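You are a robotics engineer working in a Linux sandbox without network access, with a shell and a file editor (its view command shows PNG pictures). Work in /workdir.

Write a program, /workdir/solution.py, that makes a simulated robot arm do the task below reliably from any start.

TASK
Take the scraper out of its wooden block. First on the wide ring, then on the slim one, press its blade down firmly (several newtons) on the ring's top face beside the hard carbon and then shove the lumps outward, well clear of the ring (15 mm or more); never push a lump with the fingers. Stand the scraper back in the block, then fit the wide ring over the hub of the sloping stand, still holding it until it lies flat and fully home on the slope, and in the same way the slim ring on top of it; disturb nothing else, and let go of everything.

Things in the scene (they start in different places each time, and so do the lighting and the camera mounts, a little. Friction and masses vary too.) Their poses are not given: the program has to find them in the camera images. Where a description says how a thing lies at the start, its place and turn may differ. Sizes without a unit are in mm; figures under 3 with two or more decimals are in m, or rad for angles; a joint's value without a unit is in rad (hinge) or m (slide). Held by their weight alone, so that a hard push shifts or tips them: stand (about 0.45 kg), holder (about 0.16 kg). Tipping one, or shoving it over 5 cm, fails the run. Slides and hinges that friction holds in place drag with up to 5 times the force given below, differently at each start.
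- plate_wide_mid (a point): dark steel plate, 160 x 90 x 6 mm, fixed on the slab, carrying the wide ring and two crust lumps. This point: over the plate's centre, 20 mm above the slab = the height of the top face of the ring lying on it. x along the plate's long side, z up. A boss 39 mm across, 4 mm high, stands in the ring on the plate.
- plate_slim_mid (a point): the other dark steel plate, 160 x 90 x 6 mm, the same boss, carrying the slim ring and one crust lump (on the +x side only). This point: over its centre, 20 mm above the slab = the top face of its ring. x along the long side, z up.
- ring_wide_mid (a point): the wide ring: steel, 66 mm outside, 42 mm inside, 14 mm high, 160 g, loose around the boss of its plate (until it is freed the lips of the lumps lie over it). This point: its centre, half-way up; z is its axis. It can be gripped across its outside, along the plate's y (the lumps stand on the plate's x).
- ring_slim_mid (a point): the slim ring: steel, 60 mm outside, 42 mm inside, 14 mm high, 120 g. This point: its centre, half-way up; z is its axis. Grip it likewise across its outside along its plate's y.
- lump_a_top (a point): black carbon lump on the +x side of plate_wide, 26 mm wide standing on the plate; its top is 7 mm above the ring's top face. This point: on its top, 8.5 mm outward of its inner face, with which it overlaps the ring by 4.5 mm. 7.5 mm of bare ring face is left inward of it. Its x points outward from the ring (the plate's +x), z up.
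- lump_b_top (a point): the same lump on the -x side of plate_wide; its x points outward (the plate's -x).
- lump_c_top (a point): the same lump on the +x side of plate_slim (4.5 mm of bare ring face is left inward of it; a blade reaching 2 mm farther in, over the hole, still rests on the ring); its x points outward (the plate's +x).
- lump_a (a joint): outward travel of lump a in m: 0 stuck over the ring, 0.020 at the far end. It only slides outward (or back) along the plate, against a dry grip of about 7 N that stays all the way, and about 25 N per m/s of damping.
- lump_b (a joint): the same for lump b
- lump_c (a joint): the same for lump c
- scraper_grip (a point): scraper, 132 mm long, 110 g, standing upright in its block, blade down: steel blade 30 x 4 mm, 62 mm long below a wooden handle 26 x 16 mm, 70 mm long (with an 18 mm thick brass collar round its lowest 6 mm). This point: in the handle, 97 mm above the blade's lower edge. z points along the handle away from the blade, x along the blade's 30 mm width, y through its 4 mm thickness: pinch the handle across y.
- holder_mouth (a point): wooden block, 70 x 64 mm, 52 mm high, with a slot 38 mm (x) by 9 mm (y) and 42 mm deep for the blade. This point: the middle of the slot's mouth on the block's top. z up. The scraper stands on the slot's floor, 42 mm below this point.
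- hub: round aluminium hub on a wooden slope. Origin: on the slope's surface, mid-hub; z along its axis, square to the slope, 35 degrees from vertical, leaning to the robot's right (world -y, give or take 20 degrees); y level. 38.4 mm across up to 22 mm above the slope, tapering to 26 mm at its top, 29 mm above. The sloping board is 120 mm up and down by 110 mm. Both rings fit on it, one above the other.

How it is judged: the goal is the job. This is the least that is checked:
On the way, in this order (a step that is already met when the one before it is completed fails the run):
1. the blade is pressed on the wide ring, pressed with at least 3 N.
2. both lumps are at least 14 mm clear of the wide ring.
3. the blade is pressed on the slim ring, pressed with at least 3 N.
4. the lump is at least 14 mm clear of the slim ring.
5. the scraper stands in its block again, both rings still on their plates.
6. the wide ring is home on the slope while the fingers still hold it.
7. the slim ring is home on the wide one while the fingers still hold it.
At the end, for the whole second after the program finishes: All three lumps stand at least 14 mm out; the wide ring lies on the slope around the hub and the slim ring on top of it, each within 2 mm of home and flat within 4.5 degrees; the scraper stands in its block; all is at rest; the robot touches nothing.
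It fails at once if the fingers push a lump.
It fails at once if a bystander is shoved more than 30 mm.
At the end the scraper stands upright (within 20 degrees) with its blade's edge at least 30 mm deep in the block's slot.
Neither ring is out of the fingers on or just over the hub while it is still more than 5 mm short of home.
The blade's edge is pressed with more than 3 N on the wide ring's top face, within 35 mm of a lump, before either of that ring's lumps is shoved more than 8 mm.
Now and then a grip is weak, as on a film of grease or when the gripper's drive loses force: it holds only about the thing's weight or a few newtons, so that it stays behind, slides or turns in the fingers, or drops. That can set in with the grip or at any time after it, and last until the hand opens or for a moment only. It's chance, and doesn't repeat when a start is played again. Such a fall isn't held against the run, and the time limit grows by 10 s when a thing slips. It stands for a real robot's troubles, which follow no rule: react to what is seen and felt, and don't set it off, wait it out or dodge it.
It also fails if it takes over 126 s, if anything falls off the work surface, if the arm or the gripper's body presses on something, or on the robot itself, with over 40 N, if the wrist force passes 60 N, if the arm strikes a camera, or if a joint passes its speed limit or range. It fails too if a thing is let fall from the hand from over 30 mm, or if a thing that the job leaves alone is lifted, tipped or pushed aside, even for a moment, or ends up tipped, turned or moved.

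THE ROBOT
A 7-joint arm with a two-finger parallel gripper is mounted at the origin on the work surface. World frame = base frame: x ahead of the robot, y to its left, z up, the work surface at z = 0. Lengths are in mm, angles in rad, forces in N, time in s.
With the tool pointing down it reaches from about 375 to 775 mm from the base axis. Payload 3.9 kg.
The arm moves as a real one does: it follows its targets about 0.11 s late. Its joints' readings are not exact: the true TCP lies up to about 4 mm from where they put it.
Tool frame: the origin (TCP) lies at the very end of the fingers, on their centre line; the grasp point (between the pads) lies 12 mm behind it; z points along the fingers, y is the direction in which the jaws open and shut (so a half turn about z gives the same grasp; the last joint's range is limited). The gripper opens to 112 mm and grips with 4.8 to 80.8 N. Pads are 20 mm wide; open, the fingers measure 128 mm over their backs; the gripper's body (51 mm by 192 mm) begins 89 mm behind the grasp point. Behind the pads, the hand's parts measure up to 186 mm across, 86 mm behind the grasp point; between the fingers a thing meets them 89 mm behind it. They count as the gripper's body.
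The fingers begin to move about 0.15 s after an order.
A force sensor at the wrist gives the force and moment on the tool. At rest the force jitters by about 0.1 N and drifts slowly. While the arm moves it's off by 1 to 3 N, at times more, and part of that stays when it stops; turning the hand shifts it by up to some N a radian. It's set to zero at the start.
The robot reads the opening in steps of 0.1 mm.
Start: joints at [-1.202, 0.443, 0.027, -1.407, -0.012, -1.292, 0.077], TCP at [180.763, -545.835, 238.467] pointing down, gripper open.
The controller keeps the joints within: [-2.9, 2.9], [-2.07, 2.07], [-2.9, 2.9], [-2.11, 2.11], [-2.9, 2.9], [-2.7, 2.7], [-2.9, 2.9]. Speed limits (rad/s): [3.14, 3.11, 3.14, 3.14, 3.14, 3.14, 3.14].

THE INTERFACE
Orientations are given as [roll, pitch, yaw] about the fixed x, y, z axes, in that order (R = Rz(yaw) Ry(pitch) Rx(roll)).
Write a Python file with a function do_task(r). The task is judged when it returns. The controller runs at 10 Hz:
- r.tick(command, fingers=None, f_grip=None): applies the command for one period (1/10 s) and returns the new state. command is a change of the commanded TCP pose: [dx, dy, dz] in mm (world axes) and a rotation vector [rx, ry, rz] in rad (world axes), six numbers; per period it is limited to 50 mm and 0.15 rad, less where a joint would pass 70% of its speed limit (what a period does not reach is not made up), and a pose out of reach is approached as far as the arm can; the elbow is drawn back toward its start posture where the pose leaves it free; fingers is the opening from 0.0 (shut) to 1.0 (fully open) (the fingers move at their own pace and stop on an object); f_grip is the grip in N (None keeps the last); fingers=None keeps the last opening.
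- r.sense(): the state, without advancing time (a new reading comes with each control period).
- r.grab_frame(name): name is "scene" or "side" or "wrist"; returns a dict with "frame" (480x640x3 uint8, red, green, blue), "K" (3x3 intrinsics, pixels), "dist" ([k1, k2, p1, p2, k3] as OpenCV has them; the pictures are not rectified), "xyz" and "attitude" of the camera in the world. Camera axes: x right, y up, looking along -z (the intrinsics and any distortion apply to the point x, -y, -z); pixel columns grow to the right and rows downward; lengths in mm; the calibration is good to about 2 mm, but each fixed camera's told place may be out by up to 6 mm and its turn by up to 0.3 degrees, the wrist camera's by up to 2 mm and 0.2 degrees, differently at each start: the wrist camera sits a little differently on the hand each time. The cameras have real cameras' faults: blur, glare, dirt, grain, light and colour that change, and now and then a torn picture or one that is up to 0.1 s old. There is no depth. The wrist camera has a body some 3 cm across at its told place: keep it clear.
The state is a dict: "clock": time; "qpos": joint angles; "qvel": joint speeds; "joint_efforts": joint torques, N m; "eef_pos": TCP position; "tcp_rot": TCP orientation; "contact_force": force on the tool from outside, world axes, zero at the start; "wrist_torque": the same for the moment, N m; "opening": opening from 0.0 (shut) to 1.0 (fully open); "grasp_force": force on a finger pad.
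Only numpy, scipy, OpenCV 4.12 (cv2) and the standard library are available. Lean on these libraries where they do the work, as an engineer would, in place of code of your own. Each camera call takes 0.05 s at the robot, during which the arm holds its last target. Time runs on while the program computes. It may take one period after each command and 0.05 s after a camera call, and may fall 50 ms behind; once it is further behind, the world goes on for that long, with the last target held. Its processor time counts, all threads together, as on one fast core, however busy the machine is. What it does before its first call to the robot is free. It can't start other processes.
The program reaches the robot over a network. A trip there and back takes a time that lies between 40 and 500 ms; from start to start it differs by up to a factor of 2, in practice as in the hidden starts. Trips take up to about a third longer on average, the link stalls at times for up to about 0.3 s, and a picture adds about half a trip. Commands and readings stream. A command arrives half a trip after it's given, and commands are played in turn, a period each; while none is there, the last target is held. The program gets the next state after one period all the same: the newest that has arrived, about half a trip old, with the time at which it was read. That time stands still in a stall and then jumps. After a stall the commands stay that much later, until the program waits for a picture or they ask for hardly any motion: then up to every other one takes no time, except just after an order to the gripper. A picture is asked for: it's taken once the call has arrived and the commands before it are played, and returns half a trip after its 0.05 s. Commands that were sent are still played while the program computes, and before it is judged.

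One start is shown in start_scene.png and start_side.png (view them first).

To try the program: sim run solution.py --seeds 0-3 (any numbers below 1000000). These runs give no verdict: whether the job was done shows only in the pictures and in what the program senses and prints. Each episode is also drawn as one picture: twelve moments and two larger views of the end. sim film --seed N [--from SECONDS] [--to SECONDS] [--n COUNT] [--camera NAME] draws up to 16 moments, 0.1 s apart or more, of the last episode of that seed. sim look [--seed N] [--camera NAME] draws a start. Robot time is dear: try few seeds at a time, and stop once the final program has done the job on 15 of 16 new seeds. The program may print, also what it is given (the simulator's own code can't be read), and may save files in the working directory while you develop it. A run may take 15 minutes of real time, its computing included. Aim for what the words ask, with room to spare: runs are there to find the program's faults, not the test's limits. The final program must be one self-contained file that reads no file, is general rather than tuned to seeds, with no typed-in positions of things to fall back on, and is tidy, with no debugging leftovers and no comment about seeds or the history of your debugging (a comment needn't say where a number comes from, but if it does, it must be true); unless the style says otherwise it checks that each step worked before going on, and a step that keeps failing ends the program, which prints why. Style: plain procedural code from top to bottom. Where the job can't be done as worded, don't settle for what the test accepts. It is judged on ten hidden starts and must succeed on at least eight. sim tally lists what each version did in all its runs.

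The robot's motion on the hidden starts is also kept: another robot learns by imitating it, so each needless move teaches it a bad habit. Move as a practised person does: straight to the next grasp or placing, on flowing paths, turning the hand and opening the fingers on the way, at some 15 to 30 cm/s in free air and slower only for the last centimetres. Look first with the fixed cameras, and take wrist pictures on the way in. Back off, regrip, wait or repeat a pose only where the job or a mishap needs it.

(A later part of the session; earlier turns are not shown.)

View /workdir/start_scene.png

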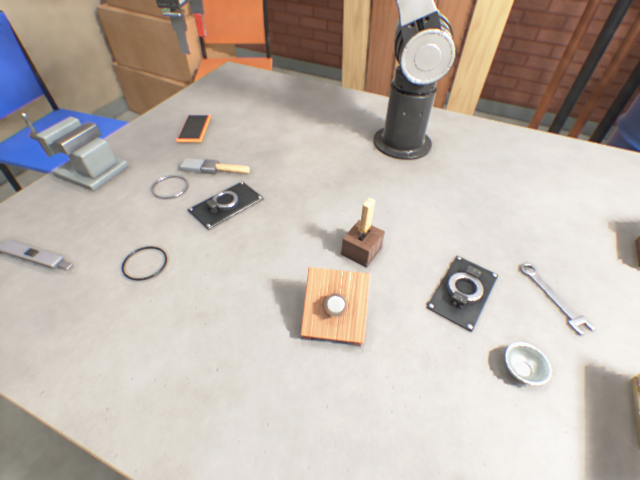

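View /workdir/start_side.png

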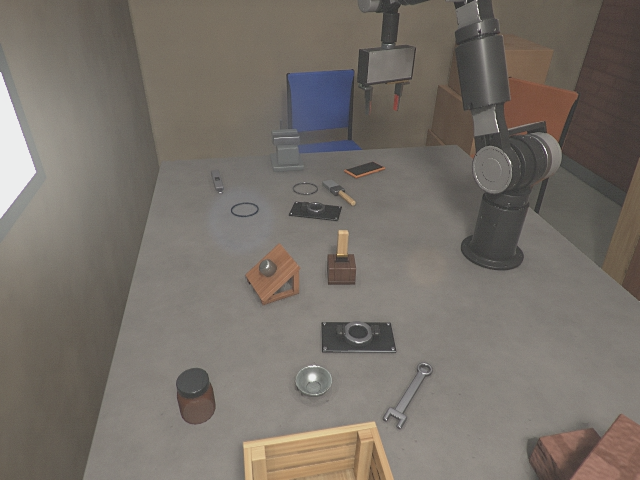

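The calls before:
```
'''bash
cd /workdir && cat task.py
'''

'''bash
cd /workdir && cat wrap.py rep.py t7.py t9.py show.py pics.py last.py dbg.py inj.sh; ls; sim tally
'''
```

```text


def first_look(r):
    """Find everything with the fixed cameras. Plates, block and stand have their origins on the table."""
    for _ in range(3):
        views = [make_view(r.grab_frame(name)) for name in ("scene", "side")]
        plates, scene = find_plates(views)
        stand, scene["stand"] = find_wooden(views, STAND, (45,), 28, np.radians(np.arange(-180, 180, 10)))
        off_stand = np.linalg.norm(TABLE - scene["stand"][:2, 3], axis=2) > 90
        holder, scene["holder"] = find_wooden(views, HOLDER, (20, 45, 90, 110, 130), 10,
                                              np.radians(np.arange(-90, 90, 10)), off_stand)
        print("first %.2f %.2f %.2f" % (plates, stand, holder))  #D
        if plates > 0.2 and stand > 0.35 and holder > 0.3:
            return {**scene, "first views": views, "on plates": set(RING_RADIUS),
                    "lumps": {"wide": [1, -1], "slim": None}, "drag": {}}
    raise Failure("the fixed cameras do not show both plates, the block and the stand")


# ---------------------------------------------------------------- the arm
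# A hand pose is [x, y, z, roll, tilt, yaw]. Upright is roll = tilt = 0, and a positive tilt leans
# the hand about the jaws' axis toward its camera. The yaw is not wrapped: it fixes the way round.

PERIOD, MAX_OPENING = 0.1, 112.0
LINKS = np.array([(0, 0, 0), (0, 76.4, 276.6), (0, 0, 0), (0, -68.7, 465.6),
                  (0, 0, 0), (0, -46.3, 386.9), (0, 0, 351.4)])
JOINT_SIGNS = (1, 1, 1, -1, 1, -1, 1)
NEAREST, FARTHEST = 432.0, 838.0      # usable distances from the shoulder to the wrist


def tool_pose(hand):
    return pose(hand[:3], turn("z", hand[5]) @ turn("y", hand[4]) @ turn("x", np.pi + hand[3]))


def hand_at(tool, near_yaw):
    roll, tilt, yaw = Rotation.from_matrix(tool[:3, :3]).as_euler("xyz")
    return np.r_[tool[:3, 3], wrap(roll - np.pi), tilt, near_yaw + wrap(yaw - near_yaw)]


def hand_for(point, yaw, tilt=0.0, roll=0.0, local=(0, 0, 0)):
    """The hand pose that brings a point of the tool frame to a point of the world."""
    hand = np.array([0, 0, 0, roll, tilt, yaw], float)
    return shifted(hand, point - place(tool_pose(hand), local))


def shifted(hand, offset):
    return hand + np.r_[offset, 0, 0, 0]


def nearest_yaw(yaw, reference):
    """The yaw, give or take half turns, that is nearest to the reference."""
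    return reference + wrap(2 * (yaw - reference)) / 2


def wrist_place(hand):
    """The wrist's distance from the shoulder and its bearing from the base."""
    wrist = place(tool_pose(hand), (0, 0, -LINKS[-1, 2])) - (0, 0, LINKS[1, 2])
    return np.linalg.norm(wrist), np.arctan2(wrist[1], wrist[0])


def reachable(hand):
    """Whether the arm gets there, elbow up, with room left in its joints."""
    goal = tool_pose(hand)
    stretch, bearing = wrist_place(hand)
    if not NEAREST + 5 < stretch < FARTHEST or abs(bearing - hand[5]) > np.pi:
        return False

    def error(joints):
        position, rotation = np.zeros(3), np.eye(3)
        for i, angle in enumerate(np.insert(joints, 2, 0)):
            position = position + rotation @ LINKS[i]
            rotation = rotation @ turn("zy"[i % 2], JOINT_SIGNS[i] * angle)
        return np.r_[(position - goal[:3, 3]) / 300, (rotation * (-1, -1, 1) - goal[:3, :3]).ravel()]

    found = least_squares(error, [bearing, 0.6, -1.4, 0, -1.1, bearing - hand[5]], method="lm", xtol=1e-3, max_nfev=100)
    return found.cost < 1e-4 and np.all(np.abs(found.x) < (2.7, 1.9, 2.07, 2.6, 2.5, 2.6)) and abs(found.x[4]) > 0.2


def connect(r):
    """What the program knows of the arm. held: the thing in the fingers; grasp: its pose in the tool frame."""
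    arm = {"r": r, "state": r.sense(), "held": None, "grasp": None, "width": 0.0, "firm": 0.0,
           "zero": np.zeros(3), "resting": 0, "last move": np.zeros(6), "lost at": None}
    arm["hand"] = hand_at(measured(arm), 0)
    return arm


def gap(arm):
    return arm["state"]["opening"] * MAX_OPENING


def measured(arm):
    return pose(arm["state"]["eef_pos"], from_rpy(arm["state"]["tcp_rot"]))


def load(arm):
    """Force on the tool, less the sensor's reading when the hand last rested in free air."""
    return arm["state"]["contact_force"] - arm["zero"]


def step(arm, hand, opening=None, grip=None):
    """Command one period toward a hand pose (the opening is in mm), and watch the grip."""
    spin = tool_pose(hand)[:3, :3] @ tool_pose(arm["hand"])[:3, :3].T
    command = np.r_[hand[:3] - arm["hand"][:3], Rotation.from_matrix(spin).as_rotvec()]
    arm["state"] = arm["r"].tick(command, None if opening is None else opening / MAX_OPENING, grip)
    arm["last move"], arm["hand"] = hand - arm["hand"], hand
    if arm["resting"]:
        arm["zero"], arm["resting"] = arm["state"]["contact_force"], arm["resting"] - 1
    if arm["held"] and gap(arm) < arm["width"] - 5:
        arm["held"], arm["firm"], arm["lost at"] = None, 0.0, arm["state"]["eef_pos"]
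        raise Mishap("it slipped out of the fingers")
    if arm["state"]["grasp_force"] < arm["firm"]:
        arm["firm"] = 0.0
        raise Mishap("the grip has gone weak")


def hold(arm, periods):
    for _ in range(periods):
        step(arm, arm["hand"])


def rest(arm):
    """Come to rest in free air, and take the force sensor's reading there as its zero."""
    arm["resting"] = 7
    hold(arm, 5)


def brake(arm):
    move = arm["last move"]
    for share in (0.6, 0.25):
        step(arm, arm["hand"] + share * move)


def give_way(arm, offset=(0, 0, 0)):
    """Take the strain out of the arm: its target becomes where it really is, plus the offset."""
    goal = np.r_[arm["state"]["eef_pos"] + offset, arm["hand"][3:]]
    for hand in np.linspace(arm["hand"], goal, 3)[1:]:
        step(arm, hand)
    arm["last move"] = np.zeros(6)


def flowing_path(start, stops, speed):
    """Hand poses, one per period. Each stop is (pose, blend): the next leg sets off while this
    one still has blend mm to go, which rounds the corner."""
    fine = PERIOD / 10
    legs, begin = [], 0
    for goal, blend in stops:
        change = goal - start
        length, angle = np.linalg.norm(change[:3]), np.linalg.norm(change[3:])
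        cruise = max(length / speed, angle / 1.2, fine)
        ramp = np.clip(np.sqrt(length + 200 * angle) / 14, 0.2, 0.6)
        done = np.cumsum(np.convolve(np.ones(round(cruise / fine)), np.hanning(round(ramp / fine))))
        done /= done[-1]
        if legs:
            begin = max(begin, legs[-1][0] + len(legs[-1][1]) - len(done))
        legs.append((begin, done, change))
        begin += np.searchsorted(done, 1 - min(blend / max(length, 1e-6), 0.6) - 1e-9)
        start = goal
    times = np.arange(10, legs[-1][0] + len(legs[-1][1]) + 9, 10)
    return start - sum(np.outer(1 - np.interp(times - at, np.arange(len(done)), done), change)
                       for at, done, change in legs)


def paced(start, path):
    """The same path, slowed where a joint would turn too fast for the controller to keep up."""
    path = np.vstack([start, path])
    stretch, bearing = np.array([wrist_place(hand) for hand in path]).T
    upper, fore = LINKS[3, 2], LINKS[5, 2]
    elbow = np.arccos(np.clip((stretch ** 2 - upper ** 2 - fore ** 2) / (2 * upper * fore), -1, 1))
    turns = np.abs(np.diff([elbow, 1.6 * bearing - path[:, 5], 1.2 * path[:, 5]])).max(0)
    clock = np.r_[0, np.cumsum(np.maximum(turns / 0.165, 1))]
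    times = np.linspace(0, clock[-1], int(np.ceil(clock[-1] - 1e-6)) + 1)[1:]
    return np.array([np.interp(times, clock, column) for column in path.T]).T


def glide(arm, *stops, speed, guard=np.inf, grip=None):
    """Move through the stops, the last of them a bare pose; a force over the guard is a mishap."""
    for hand in paced(arm["hand"], flowing_path(arm["hand"], [*stops[:-1], (stops[-1], 0)], speed)):
        step(arm, hand, grip=grip)
        if np.linalg.norm(load(arm)) > guard:
            give_way(arm, UP * 3)
            raise Mishap("something is in the way")


def feel(arm, direction, distance, speed, force):
    """Creep along the direction until the force opposes it. Returns whether it did."""
    goal = arm["hand"][:3] @ direction + distance
    news = True
    for _ in range(int(distance / speed / PERIOD) + 20):
        clock = arm["state"]["clock"]
        advance = np.clip(goal - arm["hand"][:3] @ direction, 0, speed * PERIOD * news)
        step(arm, shifted(arm["hand"], direction * advance))
        news = arm["state"]["clock"] > clock
        calm = np.abs(arm["state"]["qvel"]).max() < 0.08
        if -load(arm) @ direction > (force if calm else 2 * force):
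            return True
        if arm["state"]["eef_pos"] @ direction > goal - 0.5:
            break
    return False


def release(arm, opening):
    arm["held"], arm["firm"] = None, 0.0
    step(arm, arm["hand"], opening)
    for _ in range(25):
        if gap(arm) > min(opening - 3, arm["width"] + 6):
            return
        hold(arm, 1)
    raise Failure("the fingers do not open")


def grip_thing(arm, name, width, force):
    """Close the fingers and check that a thing of about this width is between them."""
    step(arm, arm["hand"], 0, force)
    for count in range(25):
        before = gap(arm)
        hold(arm, 1)
        if abs(gap(arm) - before) < 0.3 and (arm["state"]["grasp_force"] > 0.7 * force or count > 12):
            break
    print("gap %.1f force %.0f" % (gap(arm), arm["state"]["grasp_force"]), load(arm).round(1))  #D
    arm["width"] = gap(arm)
    if abs(gap(arm) - width) > 4 or arm["state"]["grasp_force"] < 0.7 * force:
        arm["lost at"] = arm["state"]["eef_pos"]
        release(arm, width + 20)
        raise Mishap(f"the fingers got no firm hold of the {name}")
    arm["held"] = name


# ---------------------------------------------------------------- the wrist camera

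def grid(xs, ys, zs):
    return np.stack(np.meshgrid(xs, ys, zs), -1).reshape(-1, 3)


def cover(view, points):
    """Mark the convex body with these corners as hiding what lies behind it."""
    cv2.fillConvexPoly(view["free"], cv2.convexHull(project(view, points).astype(np.int32)), 0)


def cover_fingers(view, tool, opening):
    inner = opening / 2 - 1
    for side in (-1, 1):
        cover(view, place(tool, grid((-12, 13), (side * inner, side * (inner + 10)), (-60, 1))))
        cover(view, place(tool, grid((-14, 16), (side * inner, side * (inner + 22)), (-100, -28))))


def calibrate_wrist_camera(arm):
    """Find how the camera sits on the hand from where the open pads appear."""
    for _ in range(3):
        view = make_view(arm["r"].grab_frame("wrist"))
        arm["state"] = arm["r"].sense()
        tool = measured(arm)
        met, seen = fit([view], pad_edges(), tool, (3, 3, 1.5, 0, 0, 0), (8, 4, 3))
        arm["told mount"], arm["mount"] = np.linalg.inv(tool) @ view["T"], np.linalg.inv(seen) @ view["T"]
        print("mount %.2f" % met, (arm["mount"] - arm["told mount"])[:3, 3].round(1))  #D
        if met > 0.6:
            return
    raise Failure("the wrist camera does not show the fingers")


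def wrist_view(arm):
    """A wrist picture at rest, with the hand masked out. view["tool"] is the tool's pose in it."""
    hold(arm, 2)
    view = make_view(arm["r"].grab_frame("wrist"))
    arm["state"] = arm["r"].sense()
    arm["zero"], arm["resting"] = arm["state"]["contact_force"], 2
    view["tool"] = tool = view["T"] @ np.linalg.inv(arm["told mount"])
    view["T"] = tool @ arm["mount"]
    view["free"][370:] = 0
    cover_fingers(view, tool, gap(arm))
    reached = hand_at(tool, arm["hand"][5])
    print("   off", (reached - arm["hand"])[:3].round(1), np.degrees(reached - arm["hand"])[3:].round(1)) if np.abs((reached - arm["hand"]) / (3, 3, 3, .01, .01, .01)).max() > 1 else None  #D
    if np.abs((reached - arm["hand"]) / (7, 7, 7, 0.025, 0.025, 0.025)).max() > 1:
        arm["hand"] = reached        # the controller has dropped a part of the commands
    return view


def fixed_views(arm, scene):
    """Pictures from the fixed cameras, with the hand masked out. They also show if the block has been pushed."""
    views = []
    for name, correction in zip(("scene", "side"), scene.get("corrections", (0, 0))):
        view = make_view(arm["r"].grab_frame(name))
        view["T"][:3, 3] += correction
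        cover_fingers(view, tool_pose(arm["hand"]), gap(arm))
        cover(view, place(tool_pose(arm["hand"]), grid((-28, 28), (-98, 98), (-220, -96))))
        views.append(view)
    guesses = [scene["holder"] @ flat_pose(0, 0, 0, angle) for angle in np.radians(np.arange(-24, 25, 4))]
    now, holder = search(views, BLOCK, guesses, 30, 1.5)
    print("block now %.2f was %.2f" % (now, search(views, BLOCK, [scene["holder"]], 1.5, 1.5)[0]), (holder - scene["holder"])[:3, 3].round(1))  #D
    if now > search(views, BLOCK, [scene["holder"]], 1.5, 1.5)[0] + 0.08:
        scene["holder"] = holder
    return views


def align_fixed_cameras(scene):
    """Correct the fixed cameras' told places by where the wrist camera has found the block."""
    scene["corrections"] = [scene["holder"][:3, 3] - search([view], HOLDER, [scene["holder"]], 18, 1)[1][:3, 3]
                            for view in scene["first views"]]
    for view, correction in zip(scene["first views"], scene["corrections"]):
        view["T"][:3, 3] += correction


def look(arm, model, guess, z_slack, before=None, enough=0.5):
    """Refine an upright thing's pose with the wrist camera. before(view) is applied to each picture."""
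    guesses = [guess @ flat_pose(0, 0, 0, angle) for angle in np.radians(np.arange(-8, 8.1, 2))]
    for _ in range(3):
        view = wrist_view(arm)
        if before:
            before(view)
        _, T = search([view], model, guesses, 18, 1.5)
        met, T = fit([view], model, T, (10, 10, z_slack, 0, 0, 0.1))
        if model is PLATE_AND_SCREWS:      # shadows shift a plate's outline, but not its screws
            screws_met, by_screws = fit([view], SCREWS, T, (3, 3, z_slack, 0, 0, 0.02), (3, 2))
            print("screws %.2f" % screws_met, (by_screws - T)[:3, 3].round(1))  #D
            T = by_screws if screws_met > 0.65 else T
        print("look %.2f" % met, (np.linalg.inv(guess) @ T)[:3, 3].round(1), np.degrees(yaw_of(T) - yaw_of(guess)).round(1), "t=%.1f" % arm["state"]["clock"])  #D
        if met > enough:
            return view, T
        enough -= 0.1
    raise Mishap("the wrist camera does not find the thing where it should be")


# ---------------------------------------------------------------- moving among the things

def obstacles(arm, scene):
    """Points on the things that the hand must not brush."""
    points = [place(scene["holder"], grid((-35, 0, 35), (-32, 0, 32), (25, BLOCK_TOP))),
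              place(scene["stand"] @ HUB, grid(np.linspace(-60, 60, 7), np.linspace(-55, 55, 7), (0,))),
              place(scene["stand"] @ HUB, grid((-14, 14), (-14, 14), (HUB_HEIGHT,))),
              place(scene["stand"], grid((-50, 0, 50), (-52, 52), (12,))),
< truncated lines 329-590 >
...Stand the scraper in the block when it may have moved in the fingers, feeling for the slot."""
    arm["firm"] = 0.0
    edge_height = place(tool_pose(arm["hand"]), arm["grasp"][:3, 3])[2]
    travel(arm, scene, hand_over_slot(arm, scene, BLOCK_TOP + 65, yaw), max(85 - edge_height, 0))
    arm["grasp"] = scraper_in_hand(arm, [wrist_view(arm)] + fixed_views(arm, scene))
    over = hand_over_slot(arm, scene, BLOCK_TOP + 9, yaw)
    for aside in (0, 4, -4, 8, -8):
        start = shifted(over, aside * turn("z", over[5])[:, 0])
        glide(arm, (shifted(start, UP * 5), 2), start, speed=60, grip=25)
        if not feel(arm, -UP, 19, 9, 3):
            glide(arm, shifted(start, -UP * 42), speed=40, guard=12)
            let_go_in_slot(arm, 20, 7)
            return
        give_way(arm, UP * 5)
    raise Mishap("the blade does not find the slot")


def scraper_stands(scene, views):
    """Whether both fixed cameras see the handle above the block, as they did at first."""
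    probes = place(scene["holder"], grid((-6, 0, 6), (-6, 0, 6), np.arange(90, 136, 5)))
    return all(sample(now["yellow"], project(now, probes)).mean() > 0.4 * sample(first["yellow"], project(first, probes)).mean()
               for now, first in zip(views, scene["first views"]))


def find_fallen_scraper(scene, views):
    """The scraper's pose on its flat: it lies where there is new wood to be seen."""
    model = moved(LYING, SCRAPER)
    new = 0
    for now, first in zip(views[1:], scene["first views"]):
        before = cv2.dilate(from_above(first, "yellow", 16), np.ones((3, 3)))
        new = new + np.clip(from_above(now, "yellow", 16) - before, 0, 0.15)
    new = cv2.GaussianBlur(new, (0, 0), 3)
    found = []
    for (i, j), height in itertools.product(best_spots(new, 2, 100), (0, 10, 20)):
        guesses = [flat_pose(*TABLE[i, j], height, yaw) for yaw in np.radians(np.arange(0, 360, 8))]
        score, T = search(views, model, guesses, 24, 3, 1.8)
        print("lying %.2f %.3f" % (score, new[i, j]), T[:3, 3].round(), np.degrees(yaw_of(T)).round())  #D
        found.append((score * new[i, j], T))
    met, lying = fit(views, model, max(found, key=lambda item: item[0])[1], (5, 5, 5, 0, 0.1, 0.1), (5, 3, 2))
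    print("lying fit %.2f" % met, lying[:3, 3].round(), np.degrees(np.arcsin(lying[2, 0])).round())  #D
    return lying


def grips_on_fallen(scene, lying, leans):
    """Ways to take the handle across its width, leaning toward its end: (cost, hand pose)."""
    floor = floor_under(scene, lying[:3, 3], 25)
    for lean, along, halves in itertools.product(np.radians(leans), (-10, 5, 18), (-1, 0, 1)):
        point = place(lying, (along, 0, 8))
        point[2] = max(point[2], floor + 3 + 10.5 * abs(np.sin(lean)))
        cost = 3 * abs(lean - np.pi / 4) + abs(along) / 40 + (halves == 0)
        yield cost, hand_for(point, yaw_of(lying) + halves * np.pi, -lean if halves else lean)


def pick_up_scraper(arm, scene, lying, leans):
    """Take the fallen scraper. Returns whether the hand could get at it with one of these leans."""
    choice = best_hand(arm, scene, grips_on_fallen(scene, lying, leans), 50)
    if choice is None:
        return False
    travel(arm, scene, shifted(choice, UP * 50), opening=50)
    _, seen = look(arm, moved(LYING, SCRAPER), lying, 0, enough=0.35)
    hand = shifted(choice, (seen - lying)[:3, 3]) + (0, 0, 0, 0, 0, wrap(yaw_of(seen) - yaw_of(lying)))
    glide(arm, (shifted(hand, UP * 30), 10), shifted(hand, UP * 6), speed=80, guard=8)
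    if feel(arm, -UP, 6, 8, 3):
        give_way(arm, UP)
    grip_thing(arm, "scraper", 26, 70)
    arm["grasp"] = np.linalg.inv(measured(arm)) @ seen @ LYING
    arm["grasp"][1, 3] = 0
    return True


def turn_fallen_scraper(arm, scene):
    """Lay the held scraper on a bare part of the table, its handle pointing where the hand can lean.
    Returns its new pose."""
    clutter = sum(np.linalg.norm(edge_field([from_above(view, "light", 0)], 1), axis=2) for view in scene["first views"])
    clutter = cv2.GaussianBlur(clutter, (0, 0), 15) + np.linalg.norm(TABLE - arm["hand"][:2], axis=2) / 8000
    options = []
    for i, j in best_spots(-clutter, 12, 90):
        bearing = np.arctan2(TABLE[i, j, 1], TABLE[i, j, 0])
        for yaw in bearing + np.radians([-90, 90, -45, 45]):
            lying = flat_pose(*TABLE[i, j], 2, yaw) @ pose((35, 0, 0))
            hand = hand_at(lying @ LYING @ np.linalg.inv(arm["grasp"]), bearing)
            options.append((30 * clutter[i, j] + 0.2 * abs(hand[5] - arm["hand"][5]), hand))
    hand = best_hand(arm, scene, options, 50)
    if hand is None:
        raise Failure("there is no room to turn the fallen scraper")
    travel(arm, scene, shifted(hand, UP * 10), 35)
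    rest(arm)
    feel(arm, -UP, 18, 8, 2.5)
    give_way(arm)
    lying = measured(arm) @ arm["grasp"] @ np.linalg.inv(LYING)
    release(arm, 50)
    glide(arm, shifted(arm["hand"], UP * 50), speed=150)
    return flat_pose(*lying[:2, 3], 0, yaw_of(lying))


def restand_scraper(arm, scene):
    """After a mishap, get the scraper standing in its block with the hand off it."""
    brake(arm)
    if not arm["held"]:
        views = survey(arm, scene)
        if scraper_stands(scene, views[1:]):
            return
        lying, aslant = find_fallen_scraper(scene, views), (45, 35, 25, 15)
        if not pick_up_scraper(arm, scene, lying, aslant):
            if not (pick_up_scraper(arm, scene, lying, (0, -15, -30))
                    and pick_up_scraper(arm, scene, turn_fallen_scraper(arm, scene), aslant)):
                raise Failure("the scraper has fallen where the hand cannot take it")
        glide(arm, shifted(arm["hand"], UP * 80), speed=200)
    hands = [hand_over_slot(arm, scene, BLOCK_TOP + 15, yaw) for yaw in (-2, 0, 2)]
    hand = best_hand(arm, scene, [(abs(hand[5] - arm["hand"][5]), hand) for hand in hands], gap(arm))
    if hand is None:
        raise Failure("the arm cannot stand the scraper up")
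    return_slipped_scraper(arm, scene, hand[5])


def clear_lumps(arm, scene):
    """Scrape both rings and put the scraper back, starting over from the block after each mishap."""
    for attempt in range(5):
        try:
            if attempt:
                restand_scraper(arm, scene)
            left = [kind for kind in RING_RADIUS if scene["lumps"][kind] != []]
            if left:
                take_scraper(arm, scene)
                for kind in left:
                    scrape(arm, scene, kind, 62 if kind == left[0] else 8)
                return_scraper(arm, scene)
            return
        except Mishap as mishap:
            print(f"scraper, at {arm['state']['clock']:.0f} s: {mishap}")
    raise Failure("the scraping keeps going wrong")


# ---------------------------------------------------------------- the rings

def ring_grasp(lean):
    """The ring's pose (origin under its centre) in the frame of a hand that leans so far from its axis."""
    dip = 10 * np.sin(lean)        # of the pads' lower corner, which is brought nearer to the ring's middle
    return np.linalg.inv(tool_pose([dip, 0, 2 + dip, 0, -lean, 0]))


def hand_over_hub(scene, grasp, lean, height):
    return hand_for(place(scene["stand"] @ HUB, (0, 0, height)), yaw_of(scene["stand"]), SLOPE - lean, local=grasp[:3, 3])


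def lean_needed(scene):
    """The arm cannot always reach square to the slope, so it holds the rings aslant by this much."""
    for lean in np.radians(np.arange(5, 36, 2.5)):
        if wrist_place(hand_over_hub(scene, ring_grasp(lean), lean, 60))[0] < FARTHEST - 14:
            break
    return lean


def ring_opening(kind):
    return 2 * RING_RADIUS[kind] + 18


def take_ring(arm, scene, kind, lean, fallen=None):
    """Grip the ring on its plate, between the lumps, or at the pose where it has fallen."""
    ring = scene[kind] @ pose((0, 0, PLATE_TOP)) if fallen is None else fallen
    asides = np.radians(np.arange(-30, 31, 15) if fallen is None else np.arange(-90, 90, 15))
    options = []
    for aside, halves in itertools.product(asides, (-1, 0, 1)):
        yaw = yaw_of(ring) + aside + halves * np.pi
        cost = abs(yaw - yaw_of(scene["stand"])) + 0.5 * abs(yaw - arm["hand"][5]) + 2 * abs(aside) * (fallen is None)
        options.append((cost, hand_for(ring[:3, 3], yaw, -lean, local=ring_grasp(lean)[:3, 3])))
    choice = best_hand(arm, scene, options, ring_opening(kind))
    if choice is None:
        raise Mishap("the hand cannot get at the ring")
    at_block = np.linalg.norm(arm["hand"][:2] - scene["holder"][:2, 3]) < 30
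    straight = max(146 - arm["hand"][2], 0) if at_block else 22 * (arm["hand"][2] < 120)
    travel(arm, scene, shifted(choice, UP * 55), straight, ring_opening(kind))
    model = ring_model(kind)
    if fallen is None:
        view, scene[kind] = look(arm, PLATE_AND_SCREWS, scene[kind], 2.5)
        met, ring = fit([view], with_contrast(model, BRIGHTER), scene[kind] @ pose((0, 0, PLATE_TOP)), (3, 3, 0, 0, 0, 0), (5, 3, 2))
        print("ring %.2f" % met, (np.linalg.inv(scene[kind]) @ ring)[:3, 3].round(1))  #D
    else:
        _, ring = look(arm, model, ring, 0)
    hand = hand_for(ring[:3, 3], choice[5], -lean, local=ring_grasp(lean)[:3, 3])
    if fallen is None:
        glide(arm, hand, speed=120, guard=12)
    else:
        glide(arm, (shifted(hand, UP * 30), 8), shifted(hand, UP * 6), speed=80, guard=8)
        if feel(arm, -UP, 6, 8, 3):
            give_way(arm, UP)
    grip_thing(arm, f"{kind} ring", 2 * RING_RADIUS[kind] - 1, 45)
    along, _, length = place(np.linalg.inv(measured(arm)), ring[:3, 3])
    arm["grasp"] = pose((along, 0, length), ring_grasp(lean)[:3, :3])
    print("ring grasp", (arm["grasp"] - ring_grasp(lean))[:3, 3].round(1))  #D


def press_home(arm, scene, kind, seat):
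    """Press the held ring on to its seat until it goes no farther, and only then let go."""
    hub = scene["stand"] @ HUB
    step(arm, arm["hand"], grip=SEATING_GRIP)
    for _ in range(3):
        touched = feel(arm, -hub[:3, 2], 11, 4, 5)
        before = arm["state"]["eef_pos"]
        hold(arm, 3)
        if not touched or (before - arm["state"]["eef_pos"]) @ hub[:3, 2] < 0.6 and load(arm) @ hub[:3, 2] > 5:
            break
    short = place(np.linalg.inv(hub) @ measured(arm), arm["grasp"][:3, 3])[2] - seat
    print("seat", touched, "%.1f" % short, load(arm).round(1), arm["state"]["grasp_force"].__round__())  #D
    if short > 7:
        give_way(arm, hub[:3, 2] * 3)
        raise Mishap("the ring sticks short of home")
    held_firmly = arm["state"]["grasp_force"] > 0.6 * SEATING_GRIP
    arm["lost at"] = arm["state"]["eef_pos"]
    release(arm, ring_opening(kind))
    if not touched or not held_firmly:
        raise Mishap("the grip was too weak to press the ring home")


def fit_ring(arm, scene, kind, lean, seat):
    """Carry the held ring to the hub and down it. The eased grip lets the ring settle flat."""
    def cover_ring(view):
        rims = np.vstack([circle(RING_RADIUS[kind] + 3, z, 24)[:, :3] for z in (0, RING_HEIGHT)])
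        cover(view, place(view["tool"] @ arm["grasp"], rims))

    on_hub = np.linalg.norm(arm["hand"][:2] - scene["stand"][:2, 3]) < 45
    above = hand_over_hub(scene, arm["grasp"], lean, HUB_HEIGHT + 22)
    if on_hub:
        glide(arm, above, speed=60)
    else:
        travel(arm, scene, above, 24)
    _, scene["stand"] = look(arm, BOARD, scene["stand"], 3, cover_ring)
    glide(arm, (hand_over_hub(scene, arm["grasp"], lean, HUB_HEIGHT + 8), 8),
          hand_over_hub(scene, arm["grasp"], lean, seat + 4.5), speed=40, guard=10, grip=20)
    press_home(arm, scene, kind, seat)


def regrip_on_hub(arm, scene, kind, lean, seat):
    """The ring has slid on to the hub by itself: take hold of it there and press it home."""
    grasp = ring_grasp(lean)
    travel(arm, scene, hand_over_hub(scene, grasp, lean, HUB_HEIGHT + 22), opening=ring_opening(kind))
    _, scene["stand"] = look(arm, BOARD, scene["stand"], 3)
    glide(arm, hand_over_hub(scene, grasp, lean, seat + 3), speed=60, guard=8)
    grip_thing(arm, f"{kind} ring", 2 * RING_RADIUS[kind] - 1, 20)
    arm["grasp"] = grasp
    press_home(arm, scene, kind, seat)


def find_ring(arm, scene, kind, seat, tried):
    """The likeliest pose of a lost ring that has not been tried yet, and whether that is on the hub."""
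    views = survey(arm, scene)
    score = 0
    for view in views:
        field = edge_field([from_above(view, "light", RING_HEIGHT + 3)], 0.7)
        circles = [match_outline(field, circle(radius, 0, 64), 0) for radius in (BORE, RING_RADIUS[kind])]
        score = score + maximum_filter(np.maximum(np.minimum(*circles), 0), 3)
    model = ring_model(kind)
    hub = scene["stand"] @ HUB @ pose((0, 0, seat))
    taken = [hub[:2, 3], scene["slim"][:2, 3]] if kind == "wide" else [hub[:2, 3]]
    places = [(np.mean([search([view], model, [hub], 4, 1)[0] for view in views]) - 0.2 * bool(seat), hub, True)]
    for i, j in best_spots(cv2.GaussianBlur(score, (0, 0), 1), 6, 60):
        if np.linalg.norm(TABLE[i, j] - taken, axis=1).min() > 35:
            guess = flat_pose(*TABLE[i, j], floor_under(scene, (*TABLE[i, j], 0), 5), 0)
            places.append((np.mean([search([view], model, [guess], 10, 1)[0] for view in views]), guess, False))
    print("ring places", [(round(s, 2), T[:3, 3].round().tolist()) for s, T, _ in places])  #D
    _, ring, on_hub = max(places, key=lambda item: item[0] - 0.15 * sum(np.linalg.norm(item[1][:2, 3] - p) < 25 for p in tried))
    tried.append(ring[:2, 3])
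    return ring, on_hub


def mount_ring(arm, scene, kind, seat):
    """Bring one ring home, seat mm up the hub, finding it again after each mishap."""
    lean, tried = lean_needed(scene), []
    arm["lost at"] = scene[kind][:3, 3]
    scene["on plates"].remove(kind)
    for attempt in range(5):
        try:
            if attempt == 0:
                take_ring(arm, scene, kind, lean)
            else:
                brake(arm)
            if not arm["held"]:
                ring, on_hub = find_ring(arm, scene, kind, seat, tried)
                if on_hub:
                    regrip_on_hub(arm, scene, kind, lean, seat)
                    return
                take_ring(arm, scene, kind, lean, ring)
                tried.clear()
            fit_ring(arm, scene, kind, lean, seat)
            return
        except Mishap as mishap:
            print(f"{kind} ring, at {arm['state']['clock']:.0f} s: {mishap}")
    raise Failure(f"the {kind} ring cannot be brought home")


# ---------------------------------------------------------------- the job

def do_task(r):
    arm = connect(r)
    try:
        scene = first_look(r)
        calibrate_wrist_camera(arm)
        clear_lumps(arm, scene)
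        mount_ring(arm, scene, "wide", 0.0)
        mount_ring(arm, scene, "slim", RING_HEIGHT)
        glide(arm, shifted(arm["hand"], UP * 55), speed=180)
        wrist_view(arm)  #D
        hold(arm, 3)
    except Failure as failure:
        print(f"stopped: {failure}")
```

```text

import pickle as _pk, time as _tm, os as _os, sys as _sys, traceback as _tb
class _Rec:
    def __init__(s,r): s.r=r; s.log=[]; s.pics=[]; s.T=r.sense()['eef_pos'].copy()
    def sense(s): return s.r.sense()
    def tick(s,c,f=None,g=None):
        fr=_sys._getframe(1); nm=[]
        while fr: nm.append(fr.f_code.co_name); fr=fr.f_back
        for rule in _INJ:
            if rule[0]=='drop' and rule[1] in nm and rule[2] in nm:
                rule[3]-=1
                if rule[3]==0: s.drop=5; print('INJECT drop',rule)
        if getattr(s,'drop',0):
            s.drop-=1
            if s.drop==4: f=s.r.sense()['opening']+0.06
            if s.drop==1: f=0
        st=s.r.tick(c,f,g); s.T=s.T+np.array(c[:3])
        fr=_sys._getframe(1); names=[]
        while fr and len(names)<6: names.append(fr.f_code.co_name); fr=fr.f_back
        s.log.append((s.T,f,g,st,names)); return st
    def grab_frame(s,n):
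        f=s.r.grab_frame(n); s.pics.append((n,f,s.r.sense(),len(s.log))); return f
_INJ=[]
_take=take_scraper
def take_scraper(arm,scene):
    _take(arm,scene)
    for rule in _INJ:
        if rule[0]=='slide' and rule[3]:
            rule[3]=0; print('INJECT',rule)
            arm['grasp']=pose((0,0,-20))@pose(rotation=turn('y',np.radians(rule[2])))@pose((0,0,20+rule[1]))@arm['grasp']
_do=do_task
def do_task(r):
    rec=_Rec(r)
    try: _do(rec)
    except Exception: print(_tb.format_exc())
    g=cv2.resize(rec.pics[0][1]['frame'],(80,60),interpolation=cv2.INTER_AREA)
    name='runs/r%d.pkl'%(_tm.time_ns()//1000%10**11)
    print('saved',name,'clock %.1f'%r.sense()['clock'])
    _pk.dump((rec.log,rec.pics),open(name,'wb'))
#INJ
exec(open('/workdir/solution.py').read())
from dbg import draw,mont,fmt
import pickle,sys
np.set_printoptions(suppress=True,linewidth=200,precision=2)
class Fake:
    def __init__(s,p): s.p=p
    def grab_frame(s,n): return s.p[1]
    def sense(s): return s.p[2]
    def tick(s,*a): return s.p[2]
def load_run(path):
    log,pics=pickle.load(open(path,'rb'))
    class F2:
        i=0
        def grab_frame(s,n): s.i+=1; return pics[s.i-1][1]
    scene=first_look(F2())
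    W=[p for p in pics if p[0]=='wrist']
    arm=connect(Fake(W[0]));calibrate_wrist_camera(arm)
    V=[]
    for p in W[1:]:
        arm['r']=Fake(p);arm['state']=p[2];v=wrist_view(arm);v['t']=p[2]['clock'];v['gap']=gap(arm);v['i']=p[3];v['who']=log[p[3]-1][4];V.append(v)
    return log,pics,scene,arm,V
exec(open('rep.py').read())
ims=[]
for path in sys.argv[1:]:
    log,pics,scene,arm,V=load_run(path);lean=lean_needed(scene);print(path,np.degrees(lean))
    for v in V[4:]:
        if 'take_ring' in v['who']:
            k=min(RING_RADIUS,key=lambda k:np.linalg.norm(scene[k][:2,3]-v['tool'][:2,3]))
            T=search([v],PLATE_AND_SCREWS,[scene[k]@flat_pose(0,0,0,a) for a in np.radians([-2,0,2])],18,1.5)[1]
            print(' plate',*[fmt(fit([v],m,T,(10,10,10,0,0,.1))[1]) for m in (PLATE_AND_SCREWS,SCREWS,PLATE,ring_model(k,20))])
        elif 'fit_ring' in v['who'] or v is V[-1]:
            items=[]
            if v is not V[-1]:
                k='wide' if v['gap']>62 else 'slim';g=v['tool']@ring_grasp(lean);m=ring_model(k)
                T=fit([v],m,search([v],m,[g],9,.75)[1],(3,3,0,0,0,0),(3,2))[1];items=[(m,T)]
                v2=dict(v,free=v['free'].copy())
                cover(v2, place(T, np.vstack([circle(RING_RADIUS[k] + 2, z, 24)[:, :3] for z in (0, RING_HEIGHT)])))
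            else: v2=dict(v,free=v['free'].copy())
            S=search([v2],BOARD,[scene['stand']@flat_pose(0,0,0,a) for a in np.radians([-4,-2,0,2,4])],18,1.5)[1]
            S=fit([v2],BOARD,S,(10,10,3,0,0,.1))[1]
            print(' stand',fmt(S),fmt(fit([v2],BOARD,S,(10,10,10,0,0,.1))[1]))
            ims.append(draw(v,items+[(STAND,S)],2.5,(170,140,240,240)))
mont(ims,3)
exec(open('rep.py').read())
for path in sys.argv[1:]:
    log,pics=pickle.load(open(path,'rb'));pi={p[3] for p in pics}
    Ls=[];rest=None
    for i,(T,f,g,s,n) in enumerate(log):
        if i-1 in pi: rest=s
        if rest is None: continue
        R=from_rpy(s['tcp_rot']);F=R.T@(s['contact_force']-rest['contact_force']);M=R.T@(s['wrist_torque']-rest['wrist_torque'])*1000
        if n[1]=='shove' and abs(F[1])>11: Ls.append(-M[0]/F[1]-75)
        if 'press_home' in n and f is not None:
            L=np.median(Ls)-2
            for j in range(i-6,i+4,3):
                s=log[j][3];F=R.T@(s['contact_force']-rest['contact_force']);M=R.T@(s['wrist_torque']-rest['wrist_torque'])*1000
                m=M-np.cross([0,0,L],F);print('  L %.0f'%L,'F',F,'M',m,'arm x %.1f y %.1f'%(m[1]/np.linalg.norm(F),m[0]/np.linalg.norm(F)),'z %.1f'%s['eef_pos'][2])
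            print()
import pickle,sys,numpy as np
log,pics=pickle.load(open(sys.argv[1],'rb'));a,b=float(sys.argv[2]),float(sys.argv[3])
np.set_printoptions(suppress=True,linewidth=200)
rest=np.zeros(3);pi={p[3]:p for p in pics}
for i,(T,f,g,s,n) in enumerate(log):
    if i in pi: rest=pi[i][2]['contact_force']
    if a<=s['clock']<=b:
        if i in pi: print('PIC',pi[i][0])
        print('%.2f'%s['clock'],T.round(1),(s['eef_pos']-T).round(1),'F',(s['contact_force']-rest).round(1),'%.1f %.0f'%(s['opening']*112,s['grasp_force']),'' if f is None else 'f%.0f'%(f*112),'/'.join(n[1:4]))
from dbg import *
import sys
log,pics=pickle.load(open(sys.argv[1],'rb'))
ims=[]
for n,f,s,i in pics[int(sys.argv[2]):(int(sys.argv[3]) if len(sys.argv)>3 else None)]:
    im=f['frame'][...,::-1].copy(); im=np.clip(im*(130/np.median(im[:370])),0,255).astype(np.uint8)
    cv2.putText(im,'%d %.1f'%(len(ims)+int(sys.argv[2]),s['clock']),(5,25),0,.8,(0,0,255),2);ims.append(im)
mont(ims,3)
from dbg import *
import sys
rows=[]
for p in sys.argv[2:]:
    log,pics=pickle.load(open(p,'rb'))
    W=[q for q in pics if q[0]=='wrist'][-int(sys.argv[1]):]
    for n,f,s,i in W:
        im=f['frame'][...,::-1]; im=np.clip(im*(130/np.median(im[:370])),0,255).astype(np.uint8)[120:400,150:430]
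        im=cv2.resize(im,(380,380),interpolation=cv2.INTER_CUBIC);cv2.putText(im,'%.1f'%s['clock'],(5,25),0,.8,(0,0,255),2);rows.append(im)
mont(rows,int(sys.argv[1]))
from vis import *
import pickle,time
def draw(view,items,z=3,crop=None):
    im=np.clip(view['rgb'][...,::-1],0,255).astype(np.uint8)
    im=cv2.resize(im,None,fx=z,fy=z,interpolation=cv2.INTER_CUBIC)
    im[cv2.resize(view['free'],None,fx=z,fy=z,interpolation=cv2.INTER_NEAREST)==0,0]=200
    for (m,T),c in zip(items,[(0,255,0),(0,0,255),(255,0,255),(255,255,0),(0,255,255)]*3):
        k,p,n=visible_edges(view,moved(T,m))
        for q in p: cv2.circle(im,tuple(np.round(((q+.5)*z-.5)*8).astype(int)),8 if z>1.5 else 4,c,-1,cv2.LINE_AA,3)
    if crop: x,y,w,h=[int(a*z) for a in crop]; im=im[y:y+h,x:x+w]
    return np.ascontiguousarray(im)
def mont(ims,n,name='m.png'):
    ims=list(ims)
    while len(ims)%n: ims.append(ims[0]*0)
    cv2.imwrite(name,np.vstack([np.hstack(ims[i:i+n]) for i in range(0,len(ims),n)]))
def fmt(T): return '(%.1f %.1f %.1f %.1f)'%(*T[:3,3],np.degrees(yaw_of(T)))
# inj.sh seed "rules"
sed "s/^#INJ/_INJ[:]=$2/" dev.py > dev_$1.py; sim run dev_$1.py --seeds $1 > out_$1.txt 2>&1; rm dev_$1.py
build.sh
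data
dbg.py
dev.py
geo.py
inj.sh
kin.py
last.py
looks
m.png
m2.png
out.txt
out_4.txt
out_5.txt
pics
pics.py
probe0.py
probe1.py
probe2.py
ren.py
rep.py
runs
show.py
solution.py
start_scene.png
start_side.png
starts
t1.py
t10.py
t2.py
t3.py
t4.py
t5.py
t6.py
t7.py
t8.py
t9.py
task.py
vis.py
wrap.py
version 1, probe0.py: 1 runs, on seeds 0; peak wrist force 2 N, highest fall 0 mm, largest shift of a thing to be left alone 0 mm
version 2, probe1.py: 1 runs, on seeds 0; peak wrist force 2 N, highest fall 0 mm, largest shift of a thing to be left alone 0 mm
version 3, probe2.py: 20 runs, on seeds 0-19; peak wrist force 0 N, highest fall 0 mm, largest shift of a thing to be left alone 0 mm
version 4, dev.py: 1 runs, on seeds 0; peak wrist force 50 N, highest fall 5 mm, largest shift of a thing to be left alone 0 mm
version 5, dev.py: 1 runs, on seeds 0; peak wrist force 33 N, highest fall 0 mm, largest shift of a thing to be left alone 0 mm
version 6, dev.py: 3 runs, on seeds 1-3; peak wrist force 33 N, highest fall 3 mm, largest shift of a thing to be left alone 0 mm
version 7, dev_4.py: 1 runs, on seeds 4; peak wrist force 24 N, highest fall 63 mm, largest shift of a thing to be left alone 0 mm
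version 8, dev_5.py: 1 runs, on seeds 5; peak wrist force 28 N, highest fall 73 mm, largest shift of a thing to be left alone 0 mm
version 9, dev.py: 6 runs, on seeds 6-11; peak wrist force 30 N, highest fall 0 mm, largest shift of a thing to be left alone 0 mm
The program as it stands hasn't run.
```

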